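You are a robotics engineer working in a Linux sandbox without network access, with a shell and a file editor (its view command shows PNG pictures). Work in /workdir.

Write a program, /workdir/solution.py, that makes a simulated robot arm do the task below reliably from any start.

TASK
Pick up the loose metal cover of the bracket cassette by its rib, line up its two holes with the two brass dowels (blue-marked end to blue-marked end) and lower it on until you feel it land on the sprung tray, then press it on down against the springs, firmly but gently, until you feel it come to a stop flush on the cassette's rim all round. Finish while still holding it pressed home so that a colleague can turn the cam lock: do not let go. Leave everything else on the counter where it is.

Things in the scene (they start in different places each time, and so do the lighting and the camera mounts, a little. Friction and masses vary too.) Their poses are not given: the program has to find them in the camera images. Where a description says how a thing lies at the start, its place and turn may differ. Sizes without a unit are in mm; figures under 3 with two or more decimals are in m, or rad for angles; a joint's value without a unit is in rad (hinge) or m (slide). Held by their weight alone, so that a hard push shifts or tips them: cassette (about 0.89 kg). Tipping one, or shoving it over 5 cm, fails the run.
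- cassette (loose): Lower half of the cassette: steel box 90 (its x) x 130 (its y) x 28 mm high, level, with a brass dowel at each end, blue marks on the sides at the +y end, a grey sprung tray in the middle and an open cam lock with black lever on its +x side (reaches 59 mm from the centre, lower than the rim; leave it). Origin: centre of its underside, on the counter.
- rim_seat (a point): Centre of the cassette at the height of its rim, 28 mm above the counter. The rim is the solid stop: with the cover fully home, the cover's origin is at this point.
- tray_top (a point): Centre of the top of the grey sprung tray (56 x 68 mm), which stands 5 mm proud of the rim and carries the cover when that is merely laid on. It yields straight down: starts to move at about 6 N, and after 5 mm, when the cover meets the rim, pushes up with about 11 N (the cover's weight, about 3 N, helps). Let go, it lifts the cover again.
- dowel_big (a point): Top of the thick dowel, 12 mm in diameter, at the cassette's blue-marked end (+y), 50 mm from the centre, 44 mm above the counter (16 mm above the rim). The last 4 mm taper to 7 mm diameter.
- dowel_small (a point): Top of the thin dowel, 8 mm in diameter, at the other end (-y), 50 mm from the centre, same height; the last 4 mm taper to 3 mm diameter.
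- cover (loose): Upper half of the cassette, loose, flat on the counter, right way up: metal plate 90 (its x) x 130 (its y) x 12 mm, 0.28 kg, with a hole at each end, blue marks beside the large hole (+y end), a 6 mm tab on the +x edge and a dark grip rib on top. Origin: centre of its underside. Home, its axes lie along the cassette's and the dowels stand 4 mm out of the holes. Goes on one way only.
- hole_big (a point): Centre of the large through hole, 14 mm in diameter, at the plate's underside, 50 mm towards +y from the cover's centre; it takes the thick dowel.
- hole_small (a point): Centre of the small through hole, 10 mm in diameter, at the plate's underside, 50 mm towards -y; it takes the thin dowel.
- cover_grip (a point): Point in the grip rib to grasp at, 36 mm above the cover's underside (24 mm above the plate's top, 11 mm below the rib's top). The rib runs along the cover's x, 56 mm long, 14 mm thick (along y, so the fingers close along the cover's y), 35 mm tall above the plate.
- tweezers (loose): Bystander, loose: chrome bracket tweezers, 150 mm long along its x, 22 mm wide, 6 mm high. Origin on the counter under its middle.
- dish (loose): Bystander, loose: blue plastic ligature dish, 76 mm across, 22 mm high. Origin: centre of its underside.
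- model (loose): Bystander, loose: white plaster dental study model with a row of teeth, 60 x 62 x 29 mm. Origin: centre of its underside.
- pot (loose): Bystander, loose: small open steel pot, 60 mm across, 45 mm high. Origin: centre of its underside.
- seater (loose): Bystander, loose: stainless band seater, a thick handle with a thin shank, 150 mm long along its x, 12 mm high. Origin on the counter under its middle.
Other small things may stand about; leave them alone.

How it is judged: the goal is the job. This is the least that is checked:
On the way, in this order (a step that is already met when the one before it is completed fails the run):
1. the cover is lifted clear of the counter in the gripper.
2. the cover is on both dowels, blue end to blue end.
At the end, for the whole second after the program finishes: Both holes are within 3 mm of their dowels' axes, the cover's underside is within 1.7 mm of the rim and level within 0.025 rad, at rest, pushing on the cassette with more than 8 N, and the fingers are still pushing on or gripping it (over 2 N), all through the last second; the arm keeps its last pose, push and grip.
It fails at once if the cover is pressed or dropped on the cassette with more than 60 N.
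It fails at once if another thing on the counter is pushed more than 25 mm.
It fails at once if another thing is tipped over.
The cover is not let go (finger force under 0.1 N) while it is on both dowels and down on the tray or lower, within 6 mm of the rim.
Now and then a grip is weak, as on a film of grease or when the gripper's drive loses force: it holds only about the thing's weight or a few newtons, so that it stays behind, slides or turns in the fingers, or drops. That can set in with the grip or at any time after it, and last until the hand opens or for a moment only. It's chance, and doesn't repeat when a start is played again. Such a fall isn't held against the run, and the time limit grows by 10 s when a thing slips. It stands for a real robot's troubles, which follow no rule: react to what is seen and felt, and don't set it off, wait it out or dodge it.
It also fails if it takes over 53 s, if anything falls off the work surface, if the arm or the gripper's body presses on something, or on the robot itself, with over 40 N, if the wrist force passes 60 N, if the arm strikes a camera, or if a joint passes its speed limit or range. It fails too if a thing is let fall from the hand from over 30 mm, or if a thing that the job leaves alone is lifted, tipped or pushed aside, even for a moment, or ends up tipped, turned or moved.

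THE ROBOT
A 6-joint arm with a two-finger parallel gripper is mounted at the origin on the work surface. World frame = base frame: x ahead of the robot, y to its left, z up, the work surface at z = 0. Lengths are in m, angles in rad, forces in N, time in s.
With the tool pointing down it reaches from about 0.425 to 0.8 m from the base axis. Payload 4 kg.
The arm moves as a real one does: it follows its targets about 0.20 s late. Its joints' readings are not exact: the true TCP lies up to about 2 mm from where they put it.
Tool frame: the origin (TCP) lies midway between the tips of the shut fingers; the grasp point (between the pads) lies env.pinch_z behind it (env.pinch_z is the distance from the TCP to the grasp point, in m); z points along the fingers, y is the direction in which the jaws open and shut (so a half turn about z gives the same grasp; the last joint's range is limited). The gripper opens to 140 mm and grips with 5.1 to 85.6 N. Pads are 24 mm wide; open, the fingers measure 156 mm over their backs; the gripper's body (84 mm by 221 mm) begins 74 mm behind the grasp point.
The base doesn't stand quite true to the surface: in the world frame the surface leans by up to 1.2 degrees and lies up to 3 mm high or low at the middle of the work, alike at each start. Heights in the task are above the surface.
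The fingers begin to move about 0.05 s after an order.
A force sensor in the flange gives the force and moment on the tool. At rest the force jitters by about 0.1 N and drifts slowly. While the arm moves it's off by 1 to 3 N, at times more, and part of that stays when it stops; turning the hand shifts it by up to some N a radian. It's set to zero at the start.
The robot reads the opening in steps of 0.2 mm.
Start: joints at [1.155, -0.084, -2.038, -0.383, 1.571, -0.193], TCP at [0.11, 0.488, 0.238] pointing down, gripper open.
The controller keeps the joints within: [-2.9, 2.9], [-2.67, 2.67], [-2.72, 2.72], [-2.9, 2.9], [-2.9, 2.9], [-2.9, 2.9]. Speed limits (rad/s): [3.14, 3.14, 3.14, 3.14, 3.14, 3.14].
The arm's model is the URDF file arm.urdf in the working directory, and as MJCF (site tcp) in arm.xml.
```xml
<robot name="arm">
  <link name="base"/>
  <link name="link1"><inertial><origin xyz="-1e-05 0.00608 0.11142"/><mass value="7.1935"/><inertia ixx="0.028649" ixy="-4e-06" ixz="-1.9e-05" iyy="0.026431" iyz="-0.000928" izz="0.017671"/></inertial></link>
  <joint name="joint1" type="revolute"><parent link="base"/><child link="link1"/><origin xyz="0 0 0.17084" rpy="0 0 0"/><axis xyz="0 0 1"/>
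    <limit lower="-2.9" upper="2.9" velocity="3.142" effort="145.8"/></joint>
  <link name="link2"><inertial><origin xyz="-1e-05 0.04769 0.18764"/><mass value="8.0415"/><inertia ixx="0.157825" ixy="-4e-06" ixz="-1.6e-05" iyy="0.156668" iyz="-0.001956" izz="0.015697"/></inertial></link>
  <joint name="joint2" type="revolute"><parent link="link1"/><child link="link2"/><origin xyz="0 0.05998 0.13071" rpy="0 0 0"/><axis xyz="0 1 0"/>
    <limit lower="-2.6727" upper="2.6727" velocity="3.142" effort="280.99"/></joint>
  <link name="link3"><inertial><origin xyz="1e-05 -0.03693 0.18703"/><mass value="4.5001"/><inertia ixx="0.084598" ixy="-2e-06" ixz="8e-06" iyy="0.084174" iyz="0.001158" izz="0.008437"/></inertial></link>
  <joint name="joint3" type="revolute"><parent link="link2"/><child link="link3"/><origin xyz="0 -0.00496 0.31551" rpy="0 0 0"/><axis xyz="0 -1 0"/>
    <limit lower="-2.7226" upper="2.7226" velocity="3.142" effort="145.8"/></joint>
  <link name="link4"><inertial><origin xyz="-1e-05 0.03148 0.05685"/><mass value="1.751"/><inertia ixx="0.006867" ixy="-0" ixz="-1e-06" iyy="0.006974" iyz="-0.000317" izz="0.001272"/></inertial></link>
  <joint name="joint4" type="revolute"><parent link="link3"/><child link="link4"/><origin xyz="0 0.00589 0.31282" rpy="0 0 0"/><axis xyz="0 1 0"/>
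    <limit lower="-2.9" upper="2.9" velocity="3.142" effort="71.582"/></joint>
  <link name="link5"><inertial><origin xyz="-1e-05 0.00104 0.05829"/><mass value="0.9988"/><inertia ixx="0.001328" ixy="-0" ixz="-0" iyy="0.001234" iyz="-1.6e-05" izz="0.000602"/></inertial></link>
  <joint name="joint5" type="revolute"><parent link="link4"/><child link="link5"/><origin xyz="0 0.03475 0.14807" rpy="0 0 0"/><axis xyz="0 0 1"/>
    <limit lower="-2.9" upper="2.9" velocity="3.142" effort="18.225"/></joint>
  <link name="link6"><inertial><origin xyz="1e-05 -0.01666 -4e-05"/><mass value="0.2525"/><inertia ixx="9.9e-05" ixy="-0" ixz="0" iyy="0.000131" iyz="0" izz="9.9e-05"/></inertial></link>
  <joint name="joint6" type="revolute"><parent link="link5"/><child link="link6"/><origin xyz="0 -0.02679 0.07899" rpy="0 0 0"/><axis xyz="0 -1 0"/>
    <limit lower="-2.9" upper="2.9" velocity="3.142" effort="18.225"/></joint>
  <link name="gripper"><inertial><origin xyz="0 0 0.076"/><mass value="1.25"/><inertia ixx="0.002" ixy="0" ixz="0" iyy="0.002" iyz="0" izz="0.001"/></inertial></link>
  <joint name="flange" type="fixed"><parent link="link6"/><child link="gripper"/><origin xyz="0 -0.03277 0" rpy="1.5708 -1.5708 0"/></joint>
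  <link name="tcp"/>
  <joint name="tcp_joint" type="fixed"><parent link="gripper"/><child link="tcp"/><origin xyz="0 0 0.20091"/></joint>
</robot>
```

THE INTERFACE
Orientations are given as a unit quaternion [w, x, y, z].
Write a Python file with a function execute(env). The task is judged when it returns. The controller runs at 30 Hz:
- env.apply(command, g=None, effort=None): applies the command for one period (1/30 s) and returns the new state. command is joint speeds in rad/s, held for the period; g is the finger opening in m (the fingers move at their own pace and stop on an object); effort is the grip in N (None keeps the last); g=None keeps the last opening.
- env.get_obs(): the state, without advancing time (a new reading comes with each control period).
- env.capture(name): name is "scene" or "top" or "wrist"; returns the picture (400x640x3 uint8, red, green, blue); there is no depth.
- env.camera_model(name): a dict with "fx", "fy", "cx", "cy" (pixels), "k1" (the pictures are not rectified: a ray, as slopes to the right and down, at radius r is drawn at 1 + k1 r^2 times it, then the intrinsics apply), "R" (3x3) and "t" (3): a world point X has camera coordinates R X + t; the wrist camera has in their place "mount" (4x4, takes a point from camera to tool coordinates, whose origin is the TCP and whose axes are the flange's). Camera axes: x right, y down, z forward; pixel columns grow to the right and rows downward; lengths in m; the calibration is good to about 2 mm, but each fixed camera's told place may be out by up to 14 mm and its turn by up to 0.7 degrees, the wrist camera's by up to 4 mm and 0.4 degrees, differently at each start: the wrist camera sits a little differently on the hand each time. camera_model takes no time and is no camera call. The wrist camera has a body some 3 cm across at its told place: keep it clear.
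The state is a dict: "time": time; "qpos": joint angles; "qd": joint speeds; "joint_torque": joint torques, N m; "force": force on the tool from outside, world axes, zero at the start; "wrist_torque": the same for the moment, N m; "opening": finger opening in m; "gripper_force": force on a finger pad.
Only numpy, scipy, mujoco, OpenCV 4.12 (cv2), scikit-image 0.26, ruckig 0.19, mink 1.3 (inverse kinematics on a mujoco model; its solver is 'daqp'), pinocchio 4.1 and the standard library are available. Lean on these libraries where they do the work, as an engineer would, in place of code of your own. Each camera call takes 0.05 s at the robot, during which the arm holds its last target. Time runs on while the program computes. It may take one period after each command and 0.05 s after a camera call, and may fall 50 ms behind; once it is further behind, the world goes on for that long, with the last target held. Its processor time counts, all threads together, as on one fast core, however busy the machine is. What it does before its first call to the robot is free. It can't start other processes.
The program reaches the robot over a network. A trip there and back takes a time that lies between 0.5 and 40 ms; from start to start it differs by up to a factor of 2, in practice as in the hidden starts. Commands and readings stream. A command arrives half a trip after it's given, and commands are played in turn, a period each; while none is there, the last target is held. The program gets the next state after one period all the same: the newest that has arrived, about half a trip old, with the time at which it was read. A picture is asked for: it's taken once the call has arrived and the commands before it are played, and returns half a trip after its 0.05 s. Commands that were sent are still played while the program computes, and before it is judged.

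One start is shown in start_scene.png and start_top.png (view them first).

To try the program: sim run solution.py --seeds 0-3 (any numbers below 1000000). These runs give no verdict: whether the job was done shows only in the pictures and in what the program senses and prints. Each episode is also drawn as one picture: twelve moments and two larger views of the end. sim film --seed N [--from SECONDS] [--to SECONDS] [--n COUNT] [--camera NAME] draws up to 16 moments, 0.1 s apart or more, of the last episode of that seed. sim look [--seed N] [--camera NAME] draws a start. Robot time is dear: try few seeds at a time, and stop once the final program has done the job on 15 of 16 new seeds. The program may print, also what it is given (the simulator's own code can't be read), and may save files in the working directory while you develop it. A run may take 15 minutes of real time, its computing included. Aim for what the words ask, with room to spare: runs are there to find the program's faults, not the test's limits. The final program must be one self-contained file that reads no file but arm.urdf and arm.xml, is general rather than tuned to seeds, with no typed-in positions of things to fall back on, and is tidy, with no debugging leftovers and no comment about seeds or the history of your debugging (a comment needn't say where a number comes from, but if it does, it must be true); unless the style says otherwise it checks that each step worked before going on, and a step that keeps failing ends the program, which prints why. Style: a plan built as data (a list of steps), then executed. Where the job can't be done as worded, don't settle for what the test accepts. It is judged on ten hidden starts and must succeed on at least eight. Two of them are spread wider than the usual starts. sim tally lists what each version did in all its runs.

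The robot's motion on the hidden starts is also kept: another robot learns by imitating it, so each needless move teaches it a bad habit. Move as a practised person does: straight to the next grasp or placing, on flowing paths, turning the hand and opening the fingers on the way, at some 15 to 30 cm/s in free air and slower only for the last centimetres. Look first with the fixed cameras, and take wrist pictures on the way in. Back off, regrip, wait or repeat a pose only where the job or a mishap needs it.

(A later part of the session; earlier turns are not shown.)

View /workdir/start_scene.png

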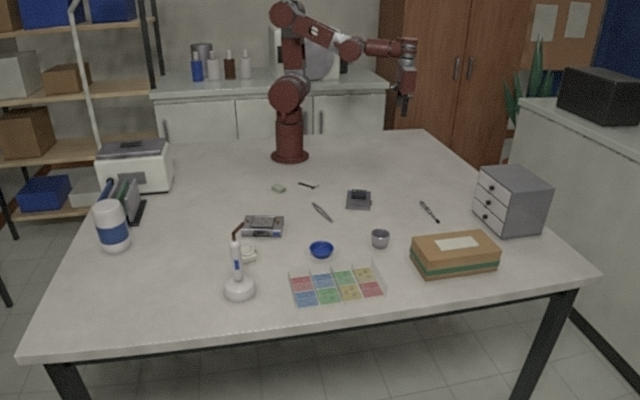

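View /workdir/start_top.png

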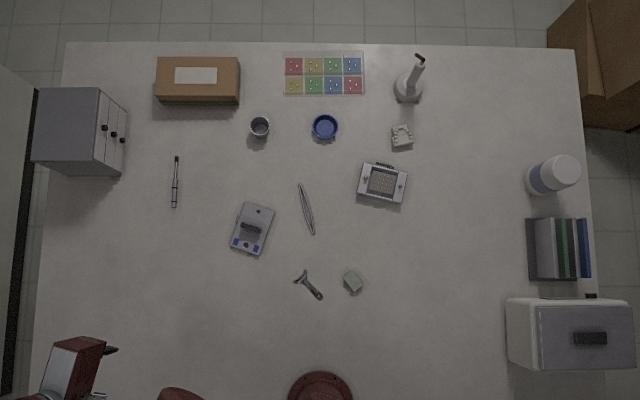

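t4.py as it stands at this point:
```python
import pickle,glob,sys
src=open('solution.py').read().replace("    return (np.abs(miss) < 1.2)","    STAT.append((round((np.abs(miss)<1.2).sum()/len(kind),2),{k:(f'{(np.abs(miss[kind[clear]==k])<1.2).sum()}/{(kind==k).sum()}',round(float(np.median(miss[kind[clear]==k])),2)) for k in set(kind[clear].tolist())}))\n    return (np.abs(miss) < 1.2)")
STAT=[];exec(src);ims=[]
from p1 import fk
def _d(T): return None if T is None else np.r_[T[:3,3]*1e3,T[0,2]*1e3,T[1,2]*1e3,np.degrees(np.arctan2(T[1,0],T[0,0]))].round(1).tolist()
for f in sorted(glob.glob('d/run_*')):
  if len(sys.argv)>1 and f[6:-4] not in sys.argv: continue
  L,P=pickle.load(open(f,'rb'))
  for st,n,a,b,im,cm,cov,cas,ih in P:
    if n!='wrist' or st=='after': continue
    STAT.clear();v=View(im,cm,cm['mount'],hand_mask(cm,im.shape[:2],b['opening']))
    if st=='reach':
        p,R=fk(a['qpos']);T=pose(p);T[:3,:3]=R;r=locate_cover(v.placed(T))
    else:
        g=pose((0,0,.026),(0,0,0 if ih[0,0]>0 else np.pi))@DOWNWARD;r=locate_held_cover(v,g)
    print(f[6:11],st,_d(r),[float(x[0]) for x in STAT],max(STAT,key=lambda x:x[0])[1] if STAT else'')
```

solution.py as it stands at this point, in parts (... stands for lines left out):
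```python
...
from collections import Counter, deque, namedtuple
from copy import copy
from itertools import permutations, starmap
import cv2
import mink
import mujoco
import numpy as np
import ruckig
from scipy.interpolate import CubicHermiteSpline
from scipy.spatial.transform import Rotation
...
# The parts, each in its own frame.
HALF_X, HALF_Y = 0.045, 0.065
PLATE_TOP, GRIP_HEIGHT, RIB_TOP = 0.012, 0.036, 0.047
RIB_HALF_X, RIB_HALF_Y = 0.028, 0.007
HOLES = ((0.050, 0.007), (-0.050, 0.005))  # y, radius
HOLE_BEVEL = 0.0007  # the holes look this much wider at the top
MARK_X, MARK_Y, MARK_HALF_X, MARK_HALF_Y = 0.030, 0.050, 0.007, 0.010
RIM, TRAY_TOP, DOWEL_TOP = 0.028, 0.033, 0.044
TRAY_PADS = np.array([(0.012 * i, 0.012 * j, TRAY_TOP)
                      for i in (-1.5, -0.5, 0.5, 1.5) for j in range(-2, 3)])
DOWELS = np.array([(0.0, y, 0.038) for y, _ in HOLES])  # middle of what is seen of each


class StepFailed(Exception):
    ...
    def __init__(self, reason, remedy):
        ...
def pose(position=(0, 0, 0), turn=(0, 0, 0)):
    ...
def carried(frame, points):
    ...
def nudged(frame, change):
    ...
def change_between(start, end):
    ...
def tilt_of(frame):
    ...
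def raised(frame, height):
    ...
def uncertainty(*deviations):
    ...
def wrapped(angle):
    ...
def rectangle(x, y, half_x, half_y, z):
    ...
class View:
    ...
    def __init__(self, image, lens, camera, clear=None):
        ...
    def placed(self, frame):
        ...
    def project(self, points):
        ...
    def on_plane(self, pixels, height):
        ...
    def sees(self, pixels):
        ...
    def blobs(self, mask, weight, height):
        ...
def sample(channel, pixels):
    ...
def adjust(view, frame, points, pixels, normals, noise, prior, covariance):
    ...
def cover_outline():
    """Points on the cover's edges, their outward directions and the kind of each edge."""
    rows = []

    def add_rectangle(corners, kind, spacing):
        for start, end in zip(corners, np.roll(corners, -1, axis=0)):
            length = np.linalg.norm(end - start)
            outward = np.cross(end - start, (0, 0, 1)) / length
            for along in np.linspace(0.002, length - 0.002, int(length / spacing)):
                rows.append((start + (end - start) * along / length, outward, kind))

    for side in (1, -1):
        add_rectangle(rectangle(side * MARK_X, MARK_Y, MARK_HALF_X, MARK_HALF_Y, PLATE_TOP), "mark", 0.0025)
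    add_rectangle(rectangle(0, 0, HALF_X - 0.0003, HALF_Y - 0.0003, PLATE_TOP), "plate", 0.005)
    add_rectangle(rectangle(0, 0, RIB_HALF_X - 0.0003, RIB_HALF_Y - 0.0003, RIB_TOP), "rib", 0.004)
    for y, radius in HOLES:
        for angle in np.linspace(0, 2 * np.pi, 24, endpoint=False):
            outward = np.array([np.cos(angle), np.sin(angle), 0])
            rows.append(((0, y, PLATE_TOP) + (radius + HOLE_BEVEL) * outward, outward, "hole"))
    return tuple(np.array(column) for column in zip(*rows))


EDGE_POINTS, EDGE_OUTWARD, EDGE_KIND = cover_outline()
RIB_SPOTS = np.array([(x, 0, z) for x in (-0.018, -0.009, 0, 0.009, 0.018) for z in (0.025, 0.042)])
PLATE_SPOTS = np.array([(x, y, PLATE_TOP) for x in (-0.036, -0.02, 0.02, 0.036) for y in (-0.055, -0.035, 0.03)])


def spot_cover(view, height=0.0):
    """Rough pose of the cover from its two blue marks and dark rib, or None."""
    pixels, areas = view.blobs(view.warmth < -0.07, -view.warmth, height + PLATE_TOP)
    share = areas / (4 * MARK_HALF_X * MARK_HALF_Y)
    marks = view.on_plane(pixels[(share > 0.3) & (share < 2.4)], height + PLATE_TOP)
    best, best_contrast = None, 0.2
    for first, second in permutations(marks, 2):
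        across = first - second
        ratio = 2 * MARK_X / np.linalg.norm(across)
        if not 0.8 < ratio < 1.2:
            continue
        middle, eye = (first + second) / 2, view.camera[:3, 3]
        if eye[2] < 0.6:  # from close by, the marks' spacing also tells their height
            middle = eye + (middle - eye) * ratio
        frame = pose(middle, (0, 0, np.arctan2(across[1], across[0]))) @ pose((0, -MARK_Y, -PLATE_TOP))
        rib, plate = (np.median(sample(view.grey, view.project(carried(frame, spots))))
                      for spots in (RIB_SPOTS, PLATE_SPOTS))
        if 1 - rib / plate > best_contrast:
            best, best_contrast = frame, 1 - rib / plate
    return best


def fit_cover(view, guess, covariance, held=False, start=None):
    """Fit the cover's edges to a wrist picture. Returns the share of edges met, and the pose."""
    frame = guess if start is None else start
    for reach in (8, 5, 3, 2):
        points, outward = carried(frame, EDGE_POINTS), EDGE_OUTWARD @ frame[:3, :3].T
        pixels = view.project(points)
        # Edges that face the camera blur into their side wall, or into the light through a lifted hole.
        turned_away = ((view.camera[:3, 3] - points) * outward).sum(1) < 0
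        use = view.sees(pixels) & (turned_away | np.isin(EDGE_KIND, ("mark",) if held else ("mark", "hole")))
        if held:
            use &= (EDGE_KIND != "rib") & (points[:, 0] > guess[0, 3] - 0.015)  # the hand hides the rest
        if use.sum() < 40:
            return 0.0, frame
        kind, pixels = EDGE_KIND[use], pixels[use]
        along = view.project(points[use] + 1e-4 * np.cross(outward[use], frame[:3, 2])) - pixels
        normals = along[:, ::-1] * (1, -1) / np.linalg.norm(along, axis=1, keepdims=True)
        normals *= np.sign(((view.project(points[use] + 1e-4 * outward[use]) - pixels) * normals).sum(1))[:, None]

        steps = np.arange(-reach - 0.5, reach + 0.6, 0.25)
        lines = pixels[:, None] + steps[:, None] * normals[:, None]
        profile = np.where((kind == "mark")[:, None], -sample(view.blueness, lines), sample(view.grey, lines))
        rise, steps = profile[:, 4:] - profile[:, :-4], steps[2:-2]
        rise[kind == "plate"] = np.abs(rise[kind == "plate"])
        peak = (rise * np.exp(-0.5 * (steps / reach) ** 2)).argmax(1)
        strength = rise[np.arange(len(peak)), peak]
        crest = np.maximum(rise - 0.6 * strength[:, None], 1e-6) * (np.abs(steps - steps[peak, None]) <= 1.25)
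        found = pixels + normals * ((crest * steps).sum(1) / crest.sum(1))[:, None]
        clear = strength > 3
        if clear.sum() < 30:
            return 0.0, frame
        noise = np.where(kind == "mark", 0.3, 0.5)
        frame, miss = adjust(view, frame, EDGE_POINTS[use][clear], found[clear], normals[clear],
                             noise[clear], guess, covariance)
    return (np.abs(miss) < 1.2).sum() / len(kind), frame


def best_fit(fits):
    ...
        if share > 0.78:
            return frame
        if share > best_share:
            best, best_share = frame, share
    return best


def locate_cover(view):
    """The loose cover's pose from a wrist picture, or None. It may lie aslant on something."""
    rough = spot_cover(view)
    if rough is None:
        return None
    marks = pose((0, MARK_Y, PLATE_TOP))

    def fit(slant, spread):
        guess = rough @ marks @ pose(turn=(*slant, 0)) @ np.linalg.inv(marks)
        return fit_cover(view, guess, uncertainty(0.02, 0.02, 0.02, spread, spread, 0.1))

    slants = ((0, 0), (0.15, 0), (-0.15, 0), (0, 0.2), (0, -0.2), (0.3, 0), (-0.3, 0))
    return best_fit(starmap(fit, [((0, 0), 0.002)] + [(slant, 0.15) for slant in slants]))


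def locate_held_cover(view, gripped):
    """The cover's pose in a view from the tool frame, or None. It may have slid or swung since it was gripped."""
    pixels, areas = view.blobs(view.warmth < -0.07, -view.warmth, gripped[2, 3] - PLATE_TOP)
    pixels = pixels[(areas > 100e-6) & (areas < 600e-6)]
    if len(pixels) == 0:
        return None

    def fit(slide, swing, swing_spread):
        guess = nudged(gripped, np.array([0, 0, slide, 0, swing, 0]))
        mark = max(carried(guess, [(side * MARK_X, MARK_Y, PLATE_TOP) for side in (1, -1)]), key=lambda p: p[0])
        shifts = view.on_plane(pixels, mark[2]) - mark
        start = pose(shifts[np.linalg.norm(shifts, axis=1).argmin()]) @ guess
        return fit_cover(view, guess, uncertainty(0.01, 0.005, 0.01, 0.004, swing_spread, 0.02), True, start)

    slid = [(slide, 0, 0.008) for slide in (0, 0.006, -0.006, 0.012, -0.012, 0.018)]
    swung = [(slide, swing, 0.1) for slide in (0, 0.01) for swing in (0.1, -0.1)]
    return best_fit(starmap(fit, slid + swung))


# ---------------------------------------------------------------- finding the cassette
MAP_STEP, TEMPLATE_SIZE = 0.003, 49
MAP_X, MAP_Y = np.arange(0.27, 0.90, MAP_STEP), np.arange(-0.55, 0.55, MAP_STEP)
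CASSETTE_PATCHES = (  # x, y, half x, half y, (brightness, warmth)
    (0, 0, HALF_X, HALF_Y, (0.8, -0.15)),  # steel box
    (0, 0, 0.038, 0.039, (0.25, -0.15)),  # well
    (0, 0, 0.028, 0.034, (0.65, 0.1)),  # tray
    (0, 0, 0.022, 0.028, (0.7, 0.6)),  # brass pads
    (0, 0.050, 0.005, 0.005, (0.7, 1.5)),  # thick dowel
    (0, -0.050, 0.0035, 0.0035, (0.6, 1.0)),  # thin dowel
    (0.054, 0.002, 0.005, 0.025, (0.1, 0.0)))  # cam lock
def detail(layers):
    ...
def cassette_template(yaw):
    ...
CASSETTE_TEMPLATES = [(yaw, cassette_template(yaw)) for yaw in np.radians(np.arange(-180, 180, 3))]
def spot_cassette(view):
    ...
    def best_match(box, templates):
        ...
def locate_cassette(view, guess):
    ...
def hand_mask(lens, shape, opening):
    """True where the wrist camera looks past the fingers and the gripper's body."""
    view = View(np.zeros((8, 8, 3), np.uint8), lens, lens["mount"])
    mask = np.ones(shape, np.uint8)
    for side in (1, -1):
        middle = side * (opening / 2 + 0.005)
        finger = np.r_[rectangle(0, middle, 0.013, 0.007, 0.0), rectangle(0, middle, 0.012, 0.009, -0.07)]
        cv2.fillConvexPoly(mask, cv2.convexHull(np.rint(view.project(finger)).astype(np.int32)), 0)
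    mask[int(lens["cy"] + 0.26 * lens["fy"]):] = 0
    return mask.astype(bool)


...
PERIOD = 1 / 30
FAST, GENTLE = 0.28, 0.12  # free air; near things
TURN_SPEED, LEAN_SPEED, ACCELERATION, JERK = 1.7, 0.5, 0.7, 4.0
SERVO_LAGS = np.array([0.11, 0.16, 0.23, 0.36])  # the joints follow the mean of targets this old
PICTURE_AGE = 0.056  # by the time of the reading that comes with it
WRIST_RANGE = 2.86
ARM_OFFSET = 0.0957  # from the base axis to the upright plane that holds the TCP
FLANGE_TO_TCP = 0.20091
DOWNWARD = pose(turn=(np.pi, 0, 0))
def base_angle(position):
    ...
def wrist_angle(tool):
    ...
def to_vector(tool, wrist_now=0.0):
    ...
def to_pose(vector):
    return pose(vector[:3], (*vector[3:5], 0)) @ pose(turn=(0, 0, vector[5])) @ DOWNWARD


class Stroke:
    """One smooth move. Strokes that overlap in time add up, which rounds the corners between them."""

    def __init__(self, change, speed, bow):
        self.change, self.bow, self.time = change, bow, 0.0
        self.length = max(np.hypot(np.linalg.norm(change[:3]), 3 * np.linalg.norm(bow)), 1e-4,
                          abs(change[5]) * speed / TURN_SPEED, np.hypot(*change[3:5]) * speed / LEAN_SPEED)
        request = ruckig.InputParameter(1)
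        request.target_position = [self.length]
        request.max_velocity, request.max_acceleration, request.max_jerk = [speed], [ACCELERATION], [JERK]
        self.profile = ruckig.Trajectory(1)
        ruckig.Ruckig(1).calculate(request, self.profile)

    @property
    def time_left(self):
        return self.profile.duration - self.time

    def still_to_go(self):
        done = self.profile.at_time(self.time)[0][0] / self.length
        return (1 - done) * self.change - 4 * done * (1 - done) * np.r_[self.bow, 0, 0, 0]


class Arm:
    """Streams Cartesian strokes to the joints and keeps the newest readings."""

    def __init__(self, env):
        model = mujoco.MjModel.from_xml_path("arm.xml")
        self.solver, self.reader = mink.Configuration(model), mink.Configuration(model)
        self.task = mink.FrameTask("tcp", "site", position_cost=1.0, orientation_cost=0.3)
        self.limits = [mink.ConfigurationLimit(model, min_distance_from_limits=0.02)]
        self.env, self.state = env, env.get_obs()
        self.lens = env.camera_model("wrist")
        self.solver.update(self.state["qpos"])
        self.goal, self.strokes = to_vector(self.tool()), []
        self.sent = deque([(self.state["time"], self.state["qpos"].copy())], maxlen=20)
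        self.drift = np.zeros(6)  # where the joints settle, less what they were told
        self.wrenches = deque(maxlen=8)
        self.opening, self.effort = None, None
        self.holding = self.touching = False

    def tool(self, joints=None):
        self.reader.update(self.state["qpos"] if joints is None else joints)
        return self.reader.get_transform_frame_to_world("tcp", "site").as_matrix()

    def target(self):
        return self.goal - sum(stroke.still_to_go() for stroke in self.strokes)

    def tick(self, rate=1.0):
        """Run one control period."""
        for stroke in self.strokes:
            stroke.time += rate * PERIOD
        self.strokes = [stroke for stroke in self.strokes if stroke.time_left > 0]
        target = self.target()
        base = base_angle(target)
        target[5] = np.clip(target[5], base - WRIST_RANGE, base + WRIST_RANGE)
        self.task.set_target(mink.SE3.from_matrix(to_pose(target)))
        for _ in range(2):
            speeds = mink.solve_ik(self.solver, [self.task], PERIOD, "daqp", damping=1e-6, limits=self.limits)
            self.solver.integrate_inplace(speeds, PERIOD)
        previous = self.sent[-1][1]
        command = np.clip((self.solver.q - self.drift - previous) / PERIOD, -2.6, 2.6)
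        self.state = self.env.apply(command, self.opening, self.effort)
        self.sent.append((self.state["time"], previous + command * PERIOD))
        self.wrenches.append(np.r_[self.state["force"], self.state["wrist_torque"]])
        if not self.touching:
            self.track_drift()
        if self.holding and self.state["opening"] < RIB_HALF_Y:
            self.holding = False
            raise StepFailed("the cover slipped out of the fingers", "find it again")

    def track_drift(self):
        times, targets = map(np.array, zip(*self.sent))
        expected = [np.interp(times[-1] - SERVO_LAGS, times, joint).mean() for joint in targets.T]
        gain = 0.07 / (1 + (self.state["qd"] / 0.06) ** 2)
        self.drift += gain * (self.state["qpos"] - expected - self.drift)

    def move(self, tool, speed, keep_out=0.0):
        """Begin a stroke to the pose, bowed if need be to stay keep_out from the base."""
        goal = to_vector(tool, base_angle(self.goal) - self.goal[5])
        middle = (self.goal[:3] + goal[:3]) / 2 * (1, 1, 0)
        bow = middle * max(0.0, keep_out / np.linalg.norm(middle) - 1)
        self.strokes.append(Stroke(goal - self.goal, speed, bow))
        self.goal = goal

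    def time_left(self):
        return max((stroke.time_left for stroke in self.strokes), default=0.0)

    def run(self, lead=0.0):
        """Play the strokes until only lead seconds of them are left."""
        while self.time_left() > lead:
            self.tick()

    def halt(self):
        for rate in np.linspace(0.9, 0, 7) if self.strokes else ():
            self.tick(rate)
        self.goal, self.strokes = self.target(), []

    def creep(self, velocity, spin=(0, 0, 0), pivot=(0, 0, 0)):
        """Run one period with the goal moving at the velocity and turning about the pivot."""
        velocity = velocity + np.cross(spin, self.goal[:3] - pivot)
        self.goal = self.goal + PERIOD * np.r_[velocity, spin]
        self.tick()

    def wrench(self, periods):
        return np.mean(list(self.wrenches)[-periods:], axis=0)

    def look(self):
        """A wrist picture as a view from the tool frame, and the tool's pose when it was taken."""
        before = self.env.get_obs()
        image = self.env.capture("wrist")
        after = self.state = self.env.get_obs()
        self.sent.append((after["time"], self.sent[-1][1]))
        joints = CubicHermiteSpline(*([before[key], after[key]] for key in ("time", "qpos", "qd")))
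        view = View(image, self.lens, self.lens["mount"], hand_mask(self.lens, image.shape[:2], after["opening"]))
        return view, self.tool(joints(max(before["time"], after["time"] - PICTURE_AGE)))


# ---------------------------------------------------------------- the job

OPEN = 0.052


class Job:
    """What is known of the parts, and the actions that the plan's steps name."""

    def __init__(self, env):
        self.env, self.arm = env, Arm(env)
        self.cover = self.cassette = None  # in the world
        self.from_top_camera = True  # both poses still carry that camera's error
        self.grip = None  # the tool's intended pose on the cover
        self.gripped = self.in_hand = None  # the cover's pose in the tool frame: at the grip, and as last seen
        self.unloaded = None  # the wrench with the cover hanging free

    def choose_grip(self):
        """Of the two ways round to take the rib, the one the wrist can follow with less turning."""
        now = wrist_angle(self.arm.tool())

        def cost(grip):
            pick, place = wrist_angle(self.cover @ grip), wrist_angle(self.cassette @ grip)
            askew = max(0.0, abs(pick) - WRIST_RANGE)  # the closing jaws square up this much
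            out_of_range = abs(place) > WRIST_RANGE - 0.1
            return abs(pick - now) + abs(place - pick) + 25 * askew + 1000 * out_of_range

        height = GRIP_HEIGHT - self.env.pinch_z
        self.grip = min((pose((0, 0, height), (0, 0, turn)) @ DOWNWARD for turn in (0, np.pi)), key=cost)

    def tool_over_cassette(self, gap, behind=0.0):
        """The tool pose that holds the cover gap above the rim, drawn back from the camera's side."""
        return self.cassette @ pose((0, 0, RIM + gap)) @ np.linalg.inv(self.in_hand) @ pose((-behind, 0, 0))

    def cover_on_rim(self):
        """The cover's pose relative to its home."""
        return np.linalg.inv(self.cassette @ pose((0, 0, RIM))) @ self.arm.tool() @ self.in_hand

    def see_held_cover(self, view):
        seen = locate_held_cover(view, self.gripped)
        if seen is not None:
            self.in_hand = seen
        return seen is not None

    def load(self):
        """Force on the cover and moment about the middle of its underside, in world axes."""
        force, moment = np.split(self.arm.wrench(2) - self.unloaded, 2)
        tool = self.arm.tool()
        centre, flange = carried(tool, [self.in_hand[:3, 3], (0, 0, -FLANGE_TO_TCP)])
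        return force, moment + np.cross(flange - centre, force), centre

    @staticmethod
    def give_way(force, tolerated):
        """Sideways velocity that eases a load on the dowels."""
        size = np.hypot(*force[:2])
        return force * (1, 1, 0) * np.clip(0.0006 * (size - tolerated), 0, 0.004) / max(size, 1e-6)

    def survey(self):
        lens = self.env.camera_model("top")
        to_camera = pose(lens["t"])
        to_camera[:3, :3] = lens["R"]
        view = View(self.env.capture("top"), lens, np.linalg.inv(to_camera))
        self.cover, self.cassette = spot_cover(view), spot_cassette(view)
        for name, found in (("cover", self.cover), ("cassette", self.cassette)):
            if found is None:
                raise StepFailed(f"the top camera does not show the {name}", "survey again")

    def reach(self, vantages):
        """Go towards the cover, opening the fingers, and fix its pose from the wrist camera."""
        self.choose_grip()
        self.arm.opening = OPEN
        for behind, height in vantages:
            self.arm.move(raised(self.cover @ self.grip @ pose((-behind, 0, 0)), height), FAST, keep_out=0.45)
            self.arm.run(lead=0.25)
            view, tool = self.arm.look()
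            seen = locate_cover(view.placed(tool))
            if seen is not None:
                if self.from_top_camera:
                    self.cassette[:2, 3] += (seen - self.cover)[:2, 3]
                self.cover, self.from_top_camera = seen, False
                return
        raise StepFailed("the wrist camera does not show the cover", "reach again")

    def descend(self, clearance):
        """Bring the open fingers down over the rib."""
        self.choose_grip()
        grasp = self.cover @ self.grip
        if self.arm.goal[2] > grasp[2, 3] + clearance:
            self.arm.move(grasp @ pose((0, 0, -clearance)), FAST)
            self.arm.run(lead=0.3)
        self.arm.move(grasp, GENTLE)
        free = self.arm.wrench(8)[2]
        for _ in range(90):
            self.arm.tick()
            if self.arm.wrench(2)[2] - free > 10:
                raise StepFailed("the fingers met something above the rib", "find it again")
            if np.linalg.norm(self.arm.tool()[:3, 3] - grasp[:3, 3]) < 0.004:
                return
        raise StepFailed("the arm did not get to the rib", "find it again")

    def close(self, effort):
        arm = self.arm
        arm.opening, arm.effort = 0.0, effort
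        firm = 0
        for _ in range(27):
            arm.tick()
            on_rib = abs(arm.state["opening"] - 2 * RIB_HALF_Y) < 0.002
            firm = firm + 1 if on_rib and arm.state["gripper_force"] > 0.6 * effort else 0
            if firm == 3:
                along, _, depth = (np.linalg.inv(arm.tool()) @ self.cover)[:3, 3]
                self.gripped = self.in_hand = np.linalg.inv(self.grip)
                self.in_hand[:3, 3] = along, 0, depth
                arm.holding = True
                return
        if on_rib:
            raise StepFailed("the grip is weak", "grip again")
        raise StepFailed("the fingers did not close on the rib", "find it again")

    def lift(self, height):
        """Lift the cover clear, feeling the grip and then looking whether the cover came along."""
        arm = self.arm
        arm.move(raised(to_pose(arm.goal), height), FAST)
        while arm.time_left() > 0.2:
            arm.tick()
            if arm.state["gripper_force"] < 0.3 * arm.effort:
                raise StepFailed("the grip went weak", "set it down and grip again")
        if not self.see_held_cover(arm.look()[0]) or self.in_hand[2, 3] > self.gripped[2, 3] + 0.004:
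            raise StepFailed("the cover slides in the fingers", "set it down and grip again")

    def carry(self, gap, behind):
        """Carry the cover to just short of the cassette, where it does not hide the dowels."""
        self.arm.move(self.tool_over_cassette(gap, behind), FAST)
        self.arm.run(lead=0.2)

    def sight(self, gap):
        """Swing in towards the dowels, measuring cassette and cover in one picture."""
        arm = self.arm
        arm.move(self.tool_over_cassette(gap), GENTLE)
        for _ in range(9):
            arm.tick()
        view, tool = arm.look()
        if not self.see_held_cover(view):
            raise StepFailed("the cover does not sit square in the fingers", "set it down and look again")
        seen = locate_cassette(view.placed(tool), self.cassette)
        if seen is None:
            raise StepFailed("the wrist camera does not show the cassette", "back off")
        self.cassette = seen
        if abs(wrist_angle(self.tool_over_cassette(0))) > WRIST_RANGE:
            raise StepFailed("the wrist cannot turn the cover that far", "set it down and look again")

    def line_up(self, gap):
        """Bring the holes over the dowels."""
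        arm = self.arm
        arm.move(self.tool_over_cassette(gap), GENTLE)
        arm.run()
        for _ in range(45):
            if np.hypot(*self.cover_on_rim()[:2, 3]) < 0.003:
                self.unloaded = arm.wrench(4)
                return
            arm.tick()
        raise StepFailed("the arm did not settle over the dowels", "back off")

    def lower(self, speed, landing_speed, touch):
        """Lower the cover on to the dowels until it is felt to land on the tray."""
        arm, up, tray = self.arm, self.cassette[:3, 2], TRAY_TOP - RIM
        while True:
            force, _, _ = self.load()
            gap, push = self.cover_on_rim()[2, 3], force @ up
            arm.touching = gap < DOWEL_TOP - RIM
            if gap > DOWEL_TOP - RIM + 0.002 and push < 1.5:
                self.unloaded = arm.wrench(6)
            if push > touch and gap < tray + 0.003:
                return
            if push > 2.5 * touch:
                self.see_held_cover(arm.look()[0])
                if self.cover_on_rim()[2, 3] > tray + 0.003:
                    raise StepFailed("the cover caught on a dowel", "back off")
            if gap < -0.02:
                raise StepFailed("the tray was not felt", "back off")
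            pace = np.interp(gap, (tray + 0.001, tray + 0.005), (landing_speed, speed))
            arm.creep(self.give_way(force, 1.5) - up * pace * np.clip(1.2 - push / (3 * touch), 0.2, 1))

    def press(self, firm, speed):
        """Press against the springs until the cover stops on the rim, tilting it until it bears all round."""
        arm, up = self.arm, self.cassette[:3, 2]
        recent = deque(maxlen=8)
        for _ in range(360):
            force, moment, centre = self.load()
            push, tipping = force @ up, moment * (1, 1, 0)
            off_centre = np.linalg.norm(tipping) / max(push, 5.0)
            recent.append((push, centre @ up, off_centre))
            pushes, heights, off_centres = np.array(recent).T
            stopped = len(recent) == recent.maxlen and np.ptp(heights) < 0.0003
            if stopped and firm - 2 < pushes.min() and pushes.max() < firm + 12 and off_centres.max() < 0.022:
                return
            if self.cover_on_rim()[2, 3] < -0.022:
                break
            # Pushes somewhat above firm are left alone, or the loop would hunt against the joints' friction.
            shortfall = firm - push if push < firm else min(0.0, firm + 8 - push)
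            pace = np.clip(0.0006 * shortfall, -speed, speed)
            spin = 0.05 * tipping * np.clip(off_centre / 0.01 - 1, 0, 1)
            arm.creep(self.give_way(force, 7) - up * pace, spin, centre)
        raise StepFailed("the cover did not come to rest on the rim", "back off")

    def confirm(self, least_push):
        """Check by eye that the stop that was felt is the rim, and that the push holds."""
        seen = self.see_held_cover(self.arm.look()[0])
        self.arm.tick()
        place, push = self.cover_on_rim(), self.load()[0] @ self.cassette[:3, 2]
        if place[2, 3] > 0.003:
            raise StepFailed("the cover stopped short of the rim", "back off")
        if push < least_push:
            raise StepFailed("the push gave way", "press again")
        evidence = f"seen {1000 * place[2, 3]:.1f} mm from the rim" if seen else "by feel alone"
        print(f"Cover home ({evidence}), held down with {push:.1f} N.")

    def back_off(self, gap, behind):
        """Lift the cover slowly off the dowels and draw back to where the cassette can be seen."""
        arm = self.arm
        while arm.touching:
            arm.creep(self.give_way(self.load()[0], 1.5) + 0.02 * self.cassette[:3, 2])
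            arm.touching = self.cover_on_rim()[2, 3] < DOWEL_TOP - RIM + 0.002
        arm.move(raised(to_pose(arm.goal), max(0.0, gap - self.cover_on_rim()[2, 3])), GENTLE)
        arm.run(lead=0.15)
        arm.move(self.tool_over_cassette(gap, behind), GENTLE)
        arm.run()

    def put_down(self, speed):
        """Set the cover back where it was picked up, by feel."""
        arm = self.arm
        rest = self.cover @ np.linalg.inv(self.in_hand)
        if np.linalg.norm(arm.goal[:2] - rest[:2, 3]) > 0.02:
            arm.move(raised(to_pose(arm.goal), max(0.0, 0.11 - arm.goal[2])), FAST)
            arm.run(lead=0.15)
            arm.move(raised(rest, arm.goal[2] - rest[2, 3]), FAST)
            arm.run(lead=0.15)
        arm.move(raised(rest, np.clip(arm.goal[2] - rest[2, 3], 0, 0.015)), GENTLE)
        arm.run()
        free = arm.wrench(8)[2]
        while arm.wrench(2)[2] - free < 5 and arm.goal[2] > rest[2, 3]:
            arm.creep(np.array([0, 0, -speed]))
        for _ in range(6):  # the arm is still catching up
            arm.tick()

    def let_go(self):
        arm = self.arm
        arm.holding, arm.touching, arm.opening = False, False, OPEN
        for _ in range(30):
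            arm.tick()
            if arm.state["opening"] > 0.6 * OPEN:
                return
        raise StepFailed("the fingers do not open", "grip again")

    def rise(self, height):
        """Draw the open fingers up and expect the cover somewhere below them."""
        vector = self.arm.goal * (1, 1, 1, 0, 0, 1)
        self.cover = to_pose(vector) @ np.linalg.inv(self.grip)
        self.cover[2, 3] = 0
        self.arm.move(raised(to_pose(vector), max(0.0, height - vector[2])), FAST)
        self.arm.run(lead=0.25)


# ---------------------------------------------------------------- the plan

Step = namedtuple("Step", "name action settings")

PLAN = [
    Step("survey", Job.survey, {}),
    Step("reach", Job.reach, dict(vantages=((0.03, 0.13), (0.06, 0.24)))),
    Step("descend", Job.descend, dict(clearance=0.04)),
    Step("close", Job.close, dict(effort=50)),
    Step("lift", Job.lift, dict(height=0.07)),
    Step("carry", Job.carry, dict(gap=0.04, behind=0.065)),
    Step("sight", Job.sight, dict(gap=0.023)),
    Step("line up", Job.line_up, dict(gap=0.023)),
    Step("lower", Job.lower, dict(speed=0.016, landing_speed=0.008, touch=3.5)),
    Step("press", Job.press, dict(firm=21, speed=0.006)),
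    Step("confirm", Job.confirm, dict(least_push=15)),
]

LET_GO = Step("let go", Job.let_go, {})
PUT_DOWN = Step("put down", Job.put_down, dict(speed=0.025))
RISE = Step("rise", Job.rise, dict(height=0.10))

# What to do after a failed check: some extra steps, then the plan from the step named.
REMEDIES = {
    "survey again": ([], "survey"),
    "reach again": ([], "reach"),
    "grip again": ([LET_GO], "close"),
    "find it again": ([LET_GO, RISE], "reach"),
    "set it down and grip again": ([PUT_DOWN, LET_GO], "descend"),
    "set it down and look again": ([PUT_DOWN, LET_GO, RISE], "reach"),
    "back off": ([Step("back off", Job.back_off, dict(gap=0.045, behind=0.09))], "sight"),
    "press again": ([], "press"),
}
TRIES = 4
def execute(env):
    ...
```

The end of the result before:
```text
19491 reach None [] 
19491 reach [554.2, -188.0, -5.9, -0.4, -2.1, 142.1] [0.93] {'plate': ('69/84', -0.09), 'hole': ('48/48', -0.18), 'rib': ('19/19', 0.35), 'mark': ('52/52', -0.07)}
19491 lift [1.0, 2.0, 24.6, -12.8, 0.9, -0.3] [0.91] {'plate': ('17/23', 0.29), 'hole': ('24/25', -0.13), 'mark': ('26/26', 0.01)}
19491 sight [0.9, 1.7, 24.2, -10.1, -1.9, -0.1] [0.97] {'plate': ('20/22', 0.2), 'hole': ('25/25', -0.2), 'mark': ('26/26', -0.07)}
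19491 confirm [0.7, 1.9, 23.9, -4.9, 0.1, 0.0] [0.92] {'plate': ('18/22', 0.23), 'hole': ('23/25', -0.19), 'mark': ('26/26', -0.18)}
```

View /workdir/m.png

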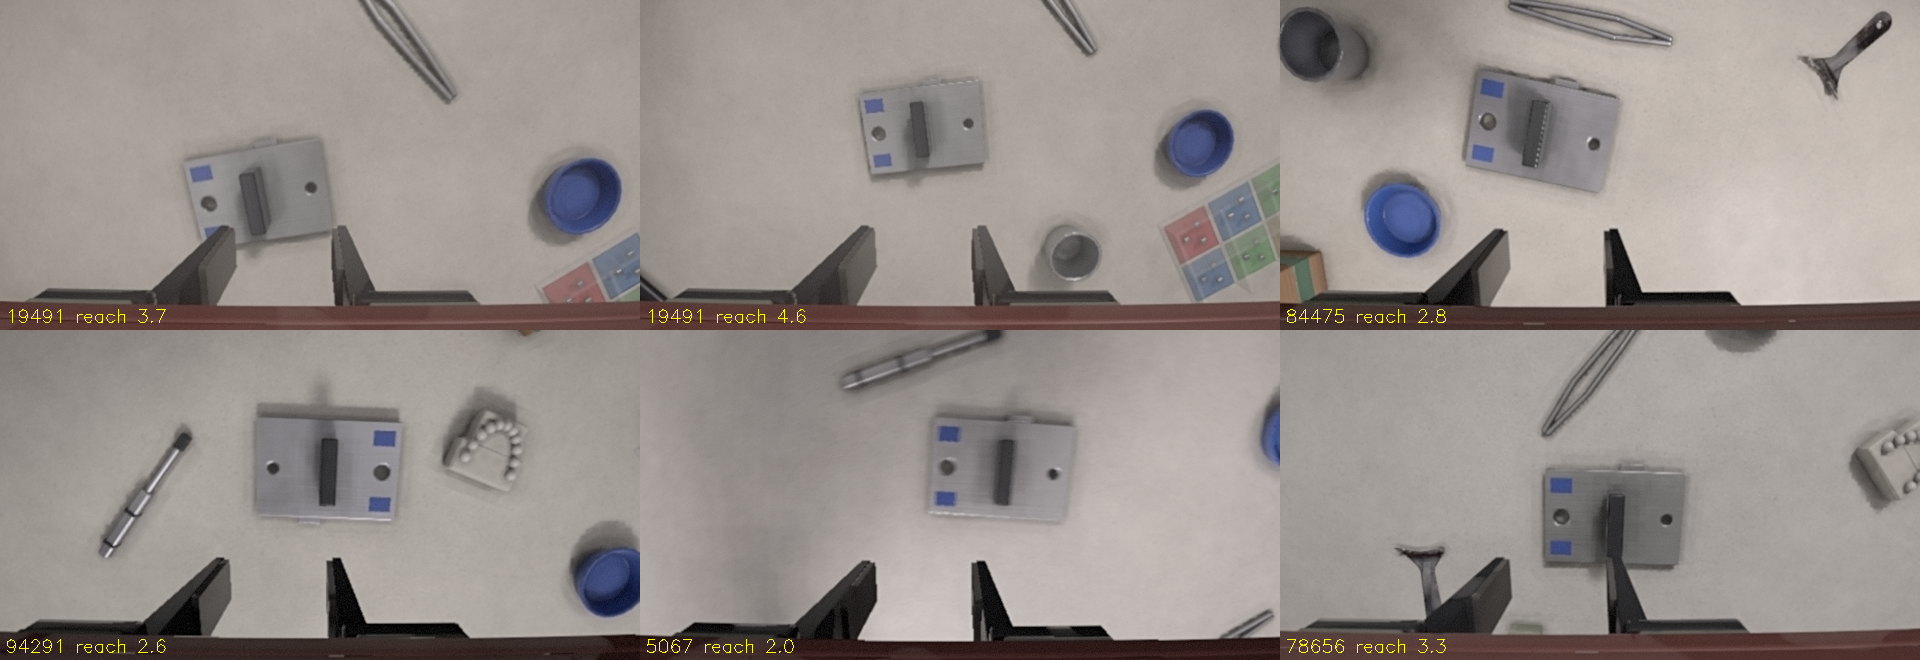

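```bash
cd /workdir; python - <<'E'
exec(open('ed.py').read())
between("def spot_cover","def fit_cover",'''def spot_cover(view, expected=None):
    """Rough pose of the cover from its blue marks and dark rib, or None.

    With an expected pose to give the turn, one mark is enough.
    """
    pixels, areas = view.blobs(view.warmth < -0.07, -view.warmth, PLATE_TOP)
    share = areas / (4 * MARK_HALF_X * MARK_HALF_Y)
    marks = view.on_plane(pixels[(share > 0.3) & (share < 2.4)], PLATE_TOP)
    eye = view.camera[:3, 3]
    from_pairs, from_singles = [], []
    for first, second in permutations(marks, 2):
        across, middle = first - second, (first + second) / 2
        ratio = 2 * MARK_X / np.linalg.norm(across)
        if 0.8 < ratio < 1.2:
            if eye[2] < 0.6:  # from close by, the marks' spacing also tells their height
                middle = eye + (middle - eye) * ratio
            from_pairs.append(pose(middle, (0, 0, np.arctan2(across[1], across[0]))) @ pose((0, -MARK_Y, -PLATE_TOP)))
    if expected is not None:
        from_singles = [pose(mark - due) @ expected for mark in marks for due in carried(expected, MARKS)]

    def rib_contrast(frame):
        rib, plate = (np.median(sample(view.grey, view.project(carried(frame, spots))))
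                      for spots in (RIB_SPOTS, PLATE_SPOTS))
        return 1 - rib / plate

    for frames in (from_pairs, from_singles):
        best = max(frames, key=rib_contrast, default=None)
        if best is not None and rib_contrast(best) > 0.2:
            return best
    return None


''')
rep("RIM, TRAY_TOP, DOWEL_TOP =","MARKS = np.array([(MARK_X, MARK_Y, PLATE_TOP), (-MARK_X, MARK_Y, PLATE_TOP)])\nRIM, TRAY_TOP, DOWEL_TOP =")
rep("carried(guess, [(side * MARK_X, MARK_Y, PLATE_TOP) for side in (1, -1)]), key=lambda p: p[0])","carried(guess, MARKS), key=lambda point: point[0])  # the one on the camera's side")
rep('''    for side in (1, -1):
        add_rectangle(rectangle(side * MARK_X, MARK_Y,''','''    for x, y, _ in MARKS:
        add_rectangle(rectangle(x, y,''')
rep("def locate_cover(view):","def locate_cover(view, expected):")
rep("rough = spot_cover(view)","rough = spot_cover(view, expected)")
rep("(slide, 0, 0.008)","(slide, 0, 0.005)")
between("    def reach(","    def close(",'''    def reach(self, behind, height, clearance):
        """Go to the cover, opening the fingers, and fix its pose from the wrist camera on the way down."""
        arm = self.arm
        self.choose_grip()
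        arm.opening = OPEN
        grasp = self.cover @ self.grip
        arm.move(raised(grasp @ pose((-behind, 0, 0)), height), FAST, keep_out=0.45)
        arm.run(lead=0.45)
        arm.move(raised(grasp, clearance), FAST)
        arm.wait(0.4)
        self.fix_cover()

    def look_from_above(self, behind, height):
        self.arm.move(raised(self.cover @ self.grip @ pose((-behind, 0, 0)), height), FAST)
        self.arm.run()
        self.fix_cover()

    def fix_cover(self):
        view, tool = self.arm.look()
        seen = locate_cover(view.placed(tool), self.cover)
        if seen is None:
            raise StepFailed("the wrist camera does not show the cover", "look from higher up")
        if self.from_top_camera:
            self.cassette[:2, 3] += (seen - self.cover)[:2, 3]
        self.cover, self.from_top_camera = seen, False

    def descend(self, clearance):
        """Bring the open fingers down over the rib."""
        arm = self.arm
        self.choose_grip()
        grasp = self.cover @ self.grip
        if np.linalg.norm(arm.goal[:3] - grasp[:3, 3]) > 0.03:
            arm.move(grasp @ pose((0, 0, -clearance)), FAST)
            arm.run(lead=0.25)
        arm.move(grasp, GENTLE)
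        free = arm.wrench(8)[2]
        for _ in range(90):
            arm.tick()
            if arm.wrench(2)[2] - free > 10:
                raise StepFailed("the fingers met something above the rib", "find it again")
            if np.linalg.norm(arm.tool()[:3, 3] - grasp[:3, 3]) < 0.004:
                return
        raise StepFailed("the arm did not get to the rib", "find it again")

''')
between("    def lift(","        view, tool = arm.look()\n        if not self.see_held",'''    def lift(self, height):
        """Lift the cover clear of the counter, feeling whether the grip holds."""
        arm = self.arm
        arm.move(raised(to_pose(arm.goal), height), FAST)
        while arm.time_left() > 0.3:
            arm.tick()
            if arm.state["gripper_force"] < 0.3 * arm.effort:
                raise StepFailed("the grip went weak", "set it down and grip again")

    def carry(self, gap, behind):
        """Check that the cover came along, and carry it to where it does not yet hide the dowels."""
        arm = self.arm
        arm.move(self.tool_over_cassette(gap, behind), FAST)
        arm.wait(0.15)
        if not self.see_held_cover(arm.look()[0]) or self.in_hand[2, 3] > self.gripped[2, 3] + 0.006:
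            raise StepFailed("the cover slides in the fingers", "set it down and grip again")
        arm.run(lead=0.25)

    def sight(self, gap):
        """Swing in towards the dowels, measuring cassette and cover in one picture."""
        arm = self.arm
        arm.move(self.tool_over_cassette(gap), GENTLE)
        arm.wait(0.33)
''')
rep('''    def halt(self):''','''    def wait(self, seconds):
        """Play the strokes for that long."""
        for _ in range(round(seconds / PERIOD)):
            self.tick()

    def halt(self):''')
rep('''        for _ in range(6):  # the arm is still catching up
            arm.tick()
''','''        arm.wait(0.2)  # the arm is still catching up
''')
between("        if np.linalg.norm(arm.goal[:2] - rest","        arm.move(raised(rest, np.clip",'''        if np.linalg.norm(arm.goal[:2] - rest[:2, 3]) > 0.01:
            arm.move(raised(rest, arm.goal[2] - rest[2, 3]), FAST)
            arm.run(lead=0.15)
''')
rep("dict(vantages=((0.03, 0.13), (0.06, 0.24)))","dict(behind=0.035, height=0.14, clearance=0.06)")
rep('''    "reach again": ([], "reach"),''','''    "look from higher up": ([Step("look", Job.look_from_above, dict(behind=0.06, height=0.24))], "descend"),''')
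rep('''"set it down and look again": ([PUT_DOWN,''','''"set it down and look again": ([BACK_OFF, PUT_DOWN,''')
rep('''([Step("back off", Job.back_off, dict(gap=0.045, behind=0.09))], "sight")''','([BACK_OFF], "sight")')
rep('''RISE = Step''','''BACK_OFF = Step("back off", Job.back_off, dict(gap=0.045, behind=0.09))
RISE = Step''')
save()
E
sed -i 's/r=locate_cover(v.placed(T))/r=locate_cover(v.placed(T),cov)/' t4.py; python t4.py | grep reach | cut -c1-90
cat > f1.py <<'E'

_f={}
def FAULT(s,g,e):
    t=s.L[-1][2]['time'] if s.L else 0
    mode=_f.setdefault('mode',{10849:'mid',90926:'late',93665:'offset',81535:'lower'}[int(abs(s.e.camera_model('top')['t']).sum()*1e6)%100000])
    if 't' not in _f:
        if mode=='mid' and s.step=='carry' and t-s.t0>1.0: _f['t']=t
        if mode=='late' and s.step=='line up' and t-s.t0>.1: _f['t']=t
        if mode=='lower' and s.step=='carry' and t-s.t0>1.9: _f['t']=t
        if mode=='offset' and s.step=='lower': _f['t']=-9; d=np.array([.004,.005,0]); s.job.cassette[:3,3]+=d; s.job.arm.goal[:3]+=d
    if 't' in _f and t-_f['t']<.2: return .02,e
    return g,e
E
cat dev.py f1.py > devf.py; sim run devf.py --seeds 1-4
```

```text
19491 reach [554.5, -184.2, -1.5, -0.8, -1.9, 141.7] [0.96] {'rib': ('16/16', 0.38), 'hole
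19491 reach [554.2, -188.0, -5.9, -0.4, -2.1, 142.1] [0.93] {'rib': ('19/19', 0.35), 'hole
5067. reach [478.4, 339.4, -0.4, -0.8, 2.0, 46.7] [0.81] {'rib': ('19/19', -0.27), 'hole':
72476 reach [624.6, -167.2, -3.1, 0.6, -0.8, 66.4] [0.94] {'rib': ('15/16', 0.07), 'hole':
78656 reach [495.8, -51.0, 1.2, -1.8, 0.9, 42.5] [0.95] {'rib': ('12/12', -0.13), 'hole': 
84475 reach [603.7, 124.4, 2.6, -0.5, -1.3, -97.8] [0.93] {'rib': ('18/19', -0.04), 'hole'
94291 reach [632.2, 302.3, 3.1, -0.3, 1.8, -140.5] [0.93] {'rib': ('19/19', -0.15), 'hole'
seed 1: ran (20.83 s, 0.14 s of it while the program computed)
  peaks (forces smoothed over 0.04 s; joint_speed as a share of its limit): {'wrist_N': 21.28, 'joint_speed': 0.41}
  printed:
    0.00 survey [609.5, -103.6, 0.0, 0.0, 0.0, -90.6] [579.0, 206.0, 0.0, 0.0, 0.0, 24.0]
    3.55 reach [626.2, -122.3, 0.3, 0.2, -2.2, -90.5]
    5.75 lift [-1.0, 0.0, 26.2, 0.0, 0.0, -0.0]
    7.21 carry [595.7, 187.3, 0.0, 0.0, 0.0, 24.0]
    Step 'carry': the cover slipped out of the fingers; find it again.
    8.77 reach [590.8, 41.1, 4.5, 34.8, 61.6, -15.6]
    11.23 lift [-1.0, 0.0, 25.2, 0.0, 0.0, -0.0]
    12.16 carry [595.7, 187.3, 0.0, 0.0, 0.0, 24.0]
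    12.59 sight [591.2, 191.5, 0.8, 2.2, -8.0, 26.3] [0.5, -2.8, 24.9, -5.5, -0.3, -0.4]
    Cover home (seen 0.9 mm from the rim), held down with 23.3 N.
    18.36 confirm [-2.1, -2.7, 15.1, 1.8, 0.7, -0.2] [1.5, -0.6, 0.9, -8.0, 8.3, -0.2]
    after [[-7.68, -0.54, 23.63], [0.05, 0.15, -0.01]] 50.0
    d/run_10849.pkl
seed 2: ran (21.25 s, 0.13 s of it while the program computed)
  peaks (forces smoothed over 0.04 s; joint_speed as a share of its limit): {'wrist_N': 19.68, 'joint_speed': 0.43}
  printed:
    0.00 survey [563.0, 271.3, 0.0, 0.0, 0.0, -95.1] [522.0, -283.0, 0.0, 0.0, -0.0, -24.0]
    2.58 reach [548.5, 269.3, 0.7, -1.6, -0.1, -94.5]
    4.81 lift [0.3, 0.0, 25.8, 0.0, 0.0, -0.0]
    7.16 carry [507.5, -285.0, 0.0, 0.0, -0.0, -24.0]
    7.58 sight [508.1, -286.8, -3.5, 1.9, -2.4, -23.3] [0.2, 0.8, 26.4, -5.0, -3.4, 0.0]
    Step 'line up': the cover slipped out of the fingers; find it again.
    9.88 reach [508.5, -286.4, 0.0, 0.0, 0.0, -23.2]
    Step 'reach': the wrist camera does not show the cover; look from higher up.
    14.12 lift [0.4, 0.0, 24.5, 0.0, 0.0, -0.0]
    14.71 carry [508.1, -286.8, -3.5, 1.9, -2.4, -23.3]
    15.12 sight [508.3, -286.8, -3.6, 5.7, -4.1, -23.3] [-0.2, 0.9, 27.4, -6.1, -3.4, 0.1]
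    Cover home (seen 0.0 mm from the rim), held down with 21.4 N.
    18.80 confirm [-0.7, 0.8, 27.1, 1.2, -1.2, 0.2] [3.1, -0.4, 0.0, -9.8, 0.0, -0.1]
    after [[-5.43, 3.59, 21.98], [0.14, 0.2, 0.01]] 50.0
    d/run_90926.pkl
seed 3: ran (18.73 s, 0.14 s of it while the program computed)
  peaks (forces smoothed over 0.04 s; joint_speed as a share of its limit): {'wrist_N': 19.2, 'joint_speed': 0.33}
  printed:
    0.00 survey [562.5, -196.4, 0.0, 0.0, 0.0, 41.2] [561.0, 164.0, 0.0, 0.0, 0.0, 3.0]
    3.99 reach [561.6, -187.3, -0.8, 0.2, -0.9, 41.7]
    5.99 lift [-0.6, 0.0, 25.8, 0.0, 0.0, -0.0]
    7.71 carry [560.1, 173.1, 0.0, 0.0, 0.0, 3.0]
    8.12 sight [561.4, 170.8, 2.5, -2.6, -1.8, 5.0] [0.2, 0.1, 25.3, -6.1, -1.2, -0.2]
    Step 'lower': the cover caught on a dowel; back off.
    12.39 sight [561.4, 170.9, 2.6, -3.4, -3.8, 5.0] [0.3, 0.1, 25.4, -5.4, -2.3, -0.3]
    Cover home (seen -0.3 mm from the rim), held down with 20.3 N.
    16.27 confirm [0.1, 0.1, 25.3, -5.5, -1.9, -0.1] [3.3, 0.0, -0.3, -8.6, 2.1, -0.1]
    after [[-5.87, -1.1, 20.84], [-0.08, 0.2, 0.0]] 50.0
    d/run_93665.pkl
seed 4: ran (19.5 s, 0.14 s of it while the program computed)
  peaks (forces smoothed over 0.04 s; joint_speed as a share of its limit): {'wrist_N': 20.06, 'joint_speed': 0.55}
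  printed:
    0.00 survey [586.7, 246.2, 0.0, 0.0, 0.0, -137.5] [570.0, -223.0, 0.0, 0.0, -0.0, -24.0]
    3.02 reach [596.4, 245.8, -0.9, -1.3, 0.5, -136.0]
    5.09 lift [1.3, 0.0, 26.4, 0.0, 0.0, -0.0]
    7.11 carry [579.7, -223.4, 0.0, 0.0, -0.0, -24.0]
    7.41 sight [579.7, -223.4, 0.0, 0.0, -0.0, -24.0] [1.5, 0.2, 27.6, -2.0, -0.2, -0.4]
    Step 'sight': the cover slipped out of the fingers; find it again.
    9.03 reach [513.3, -167.3, 8.1, -278.4, 112.8, -22.9]
    11.66 lift [0.8, 0.0, 24.5, 0.0, 0.0, -0.0]
    12.71 carry [579.7, -223.4, 0.0, 0.0, -0.0, -24.0]
    13.12 sight [584.7, -227.4, -5.3, -4.1, -7.6, -23.5] [1.2, 0.2, 25.5, 0.3, -2.8, 0.1]
    Cover home (seen 0.1 mm from the rim), held down with 20.9 N.
    17.03 confirm [1.2, 0.2, 25.2, 3.1, -1.7, 0.1] [3.6, -0.4, 0.1, -16.9, 3.5, -0.0]
    after [[-6.84, 3.06, 21.59], [0.0, -0.02, -0.01]] 49.9
    d/run_81535.pkl
seed 1 drawn, picture: /workdir/pics/film_33_1.png
seed 2 drawn, picture: /workdir/pics/film_33_2.png
seed 3 drawn, picture: /workdir/pics/film_33_3.png
seed 4 drawn, picture: /workdir/pics/film_33_4.png
4 run
```

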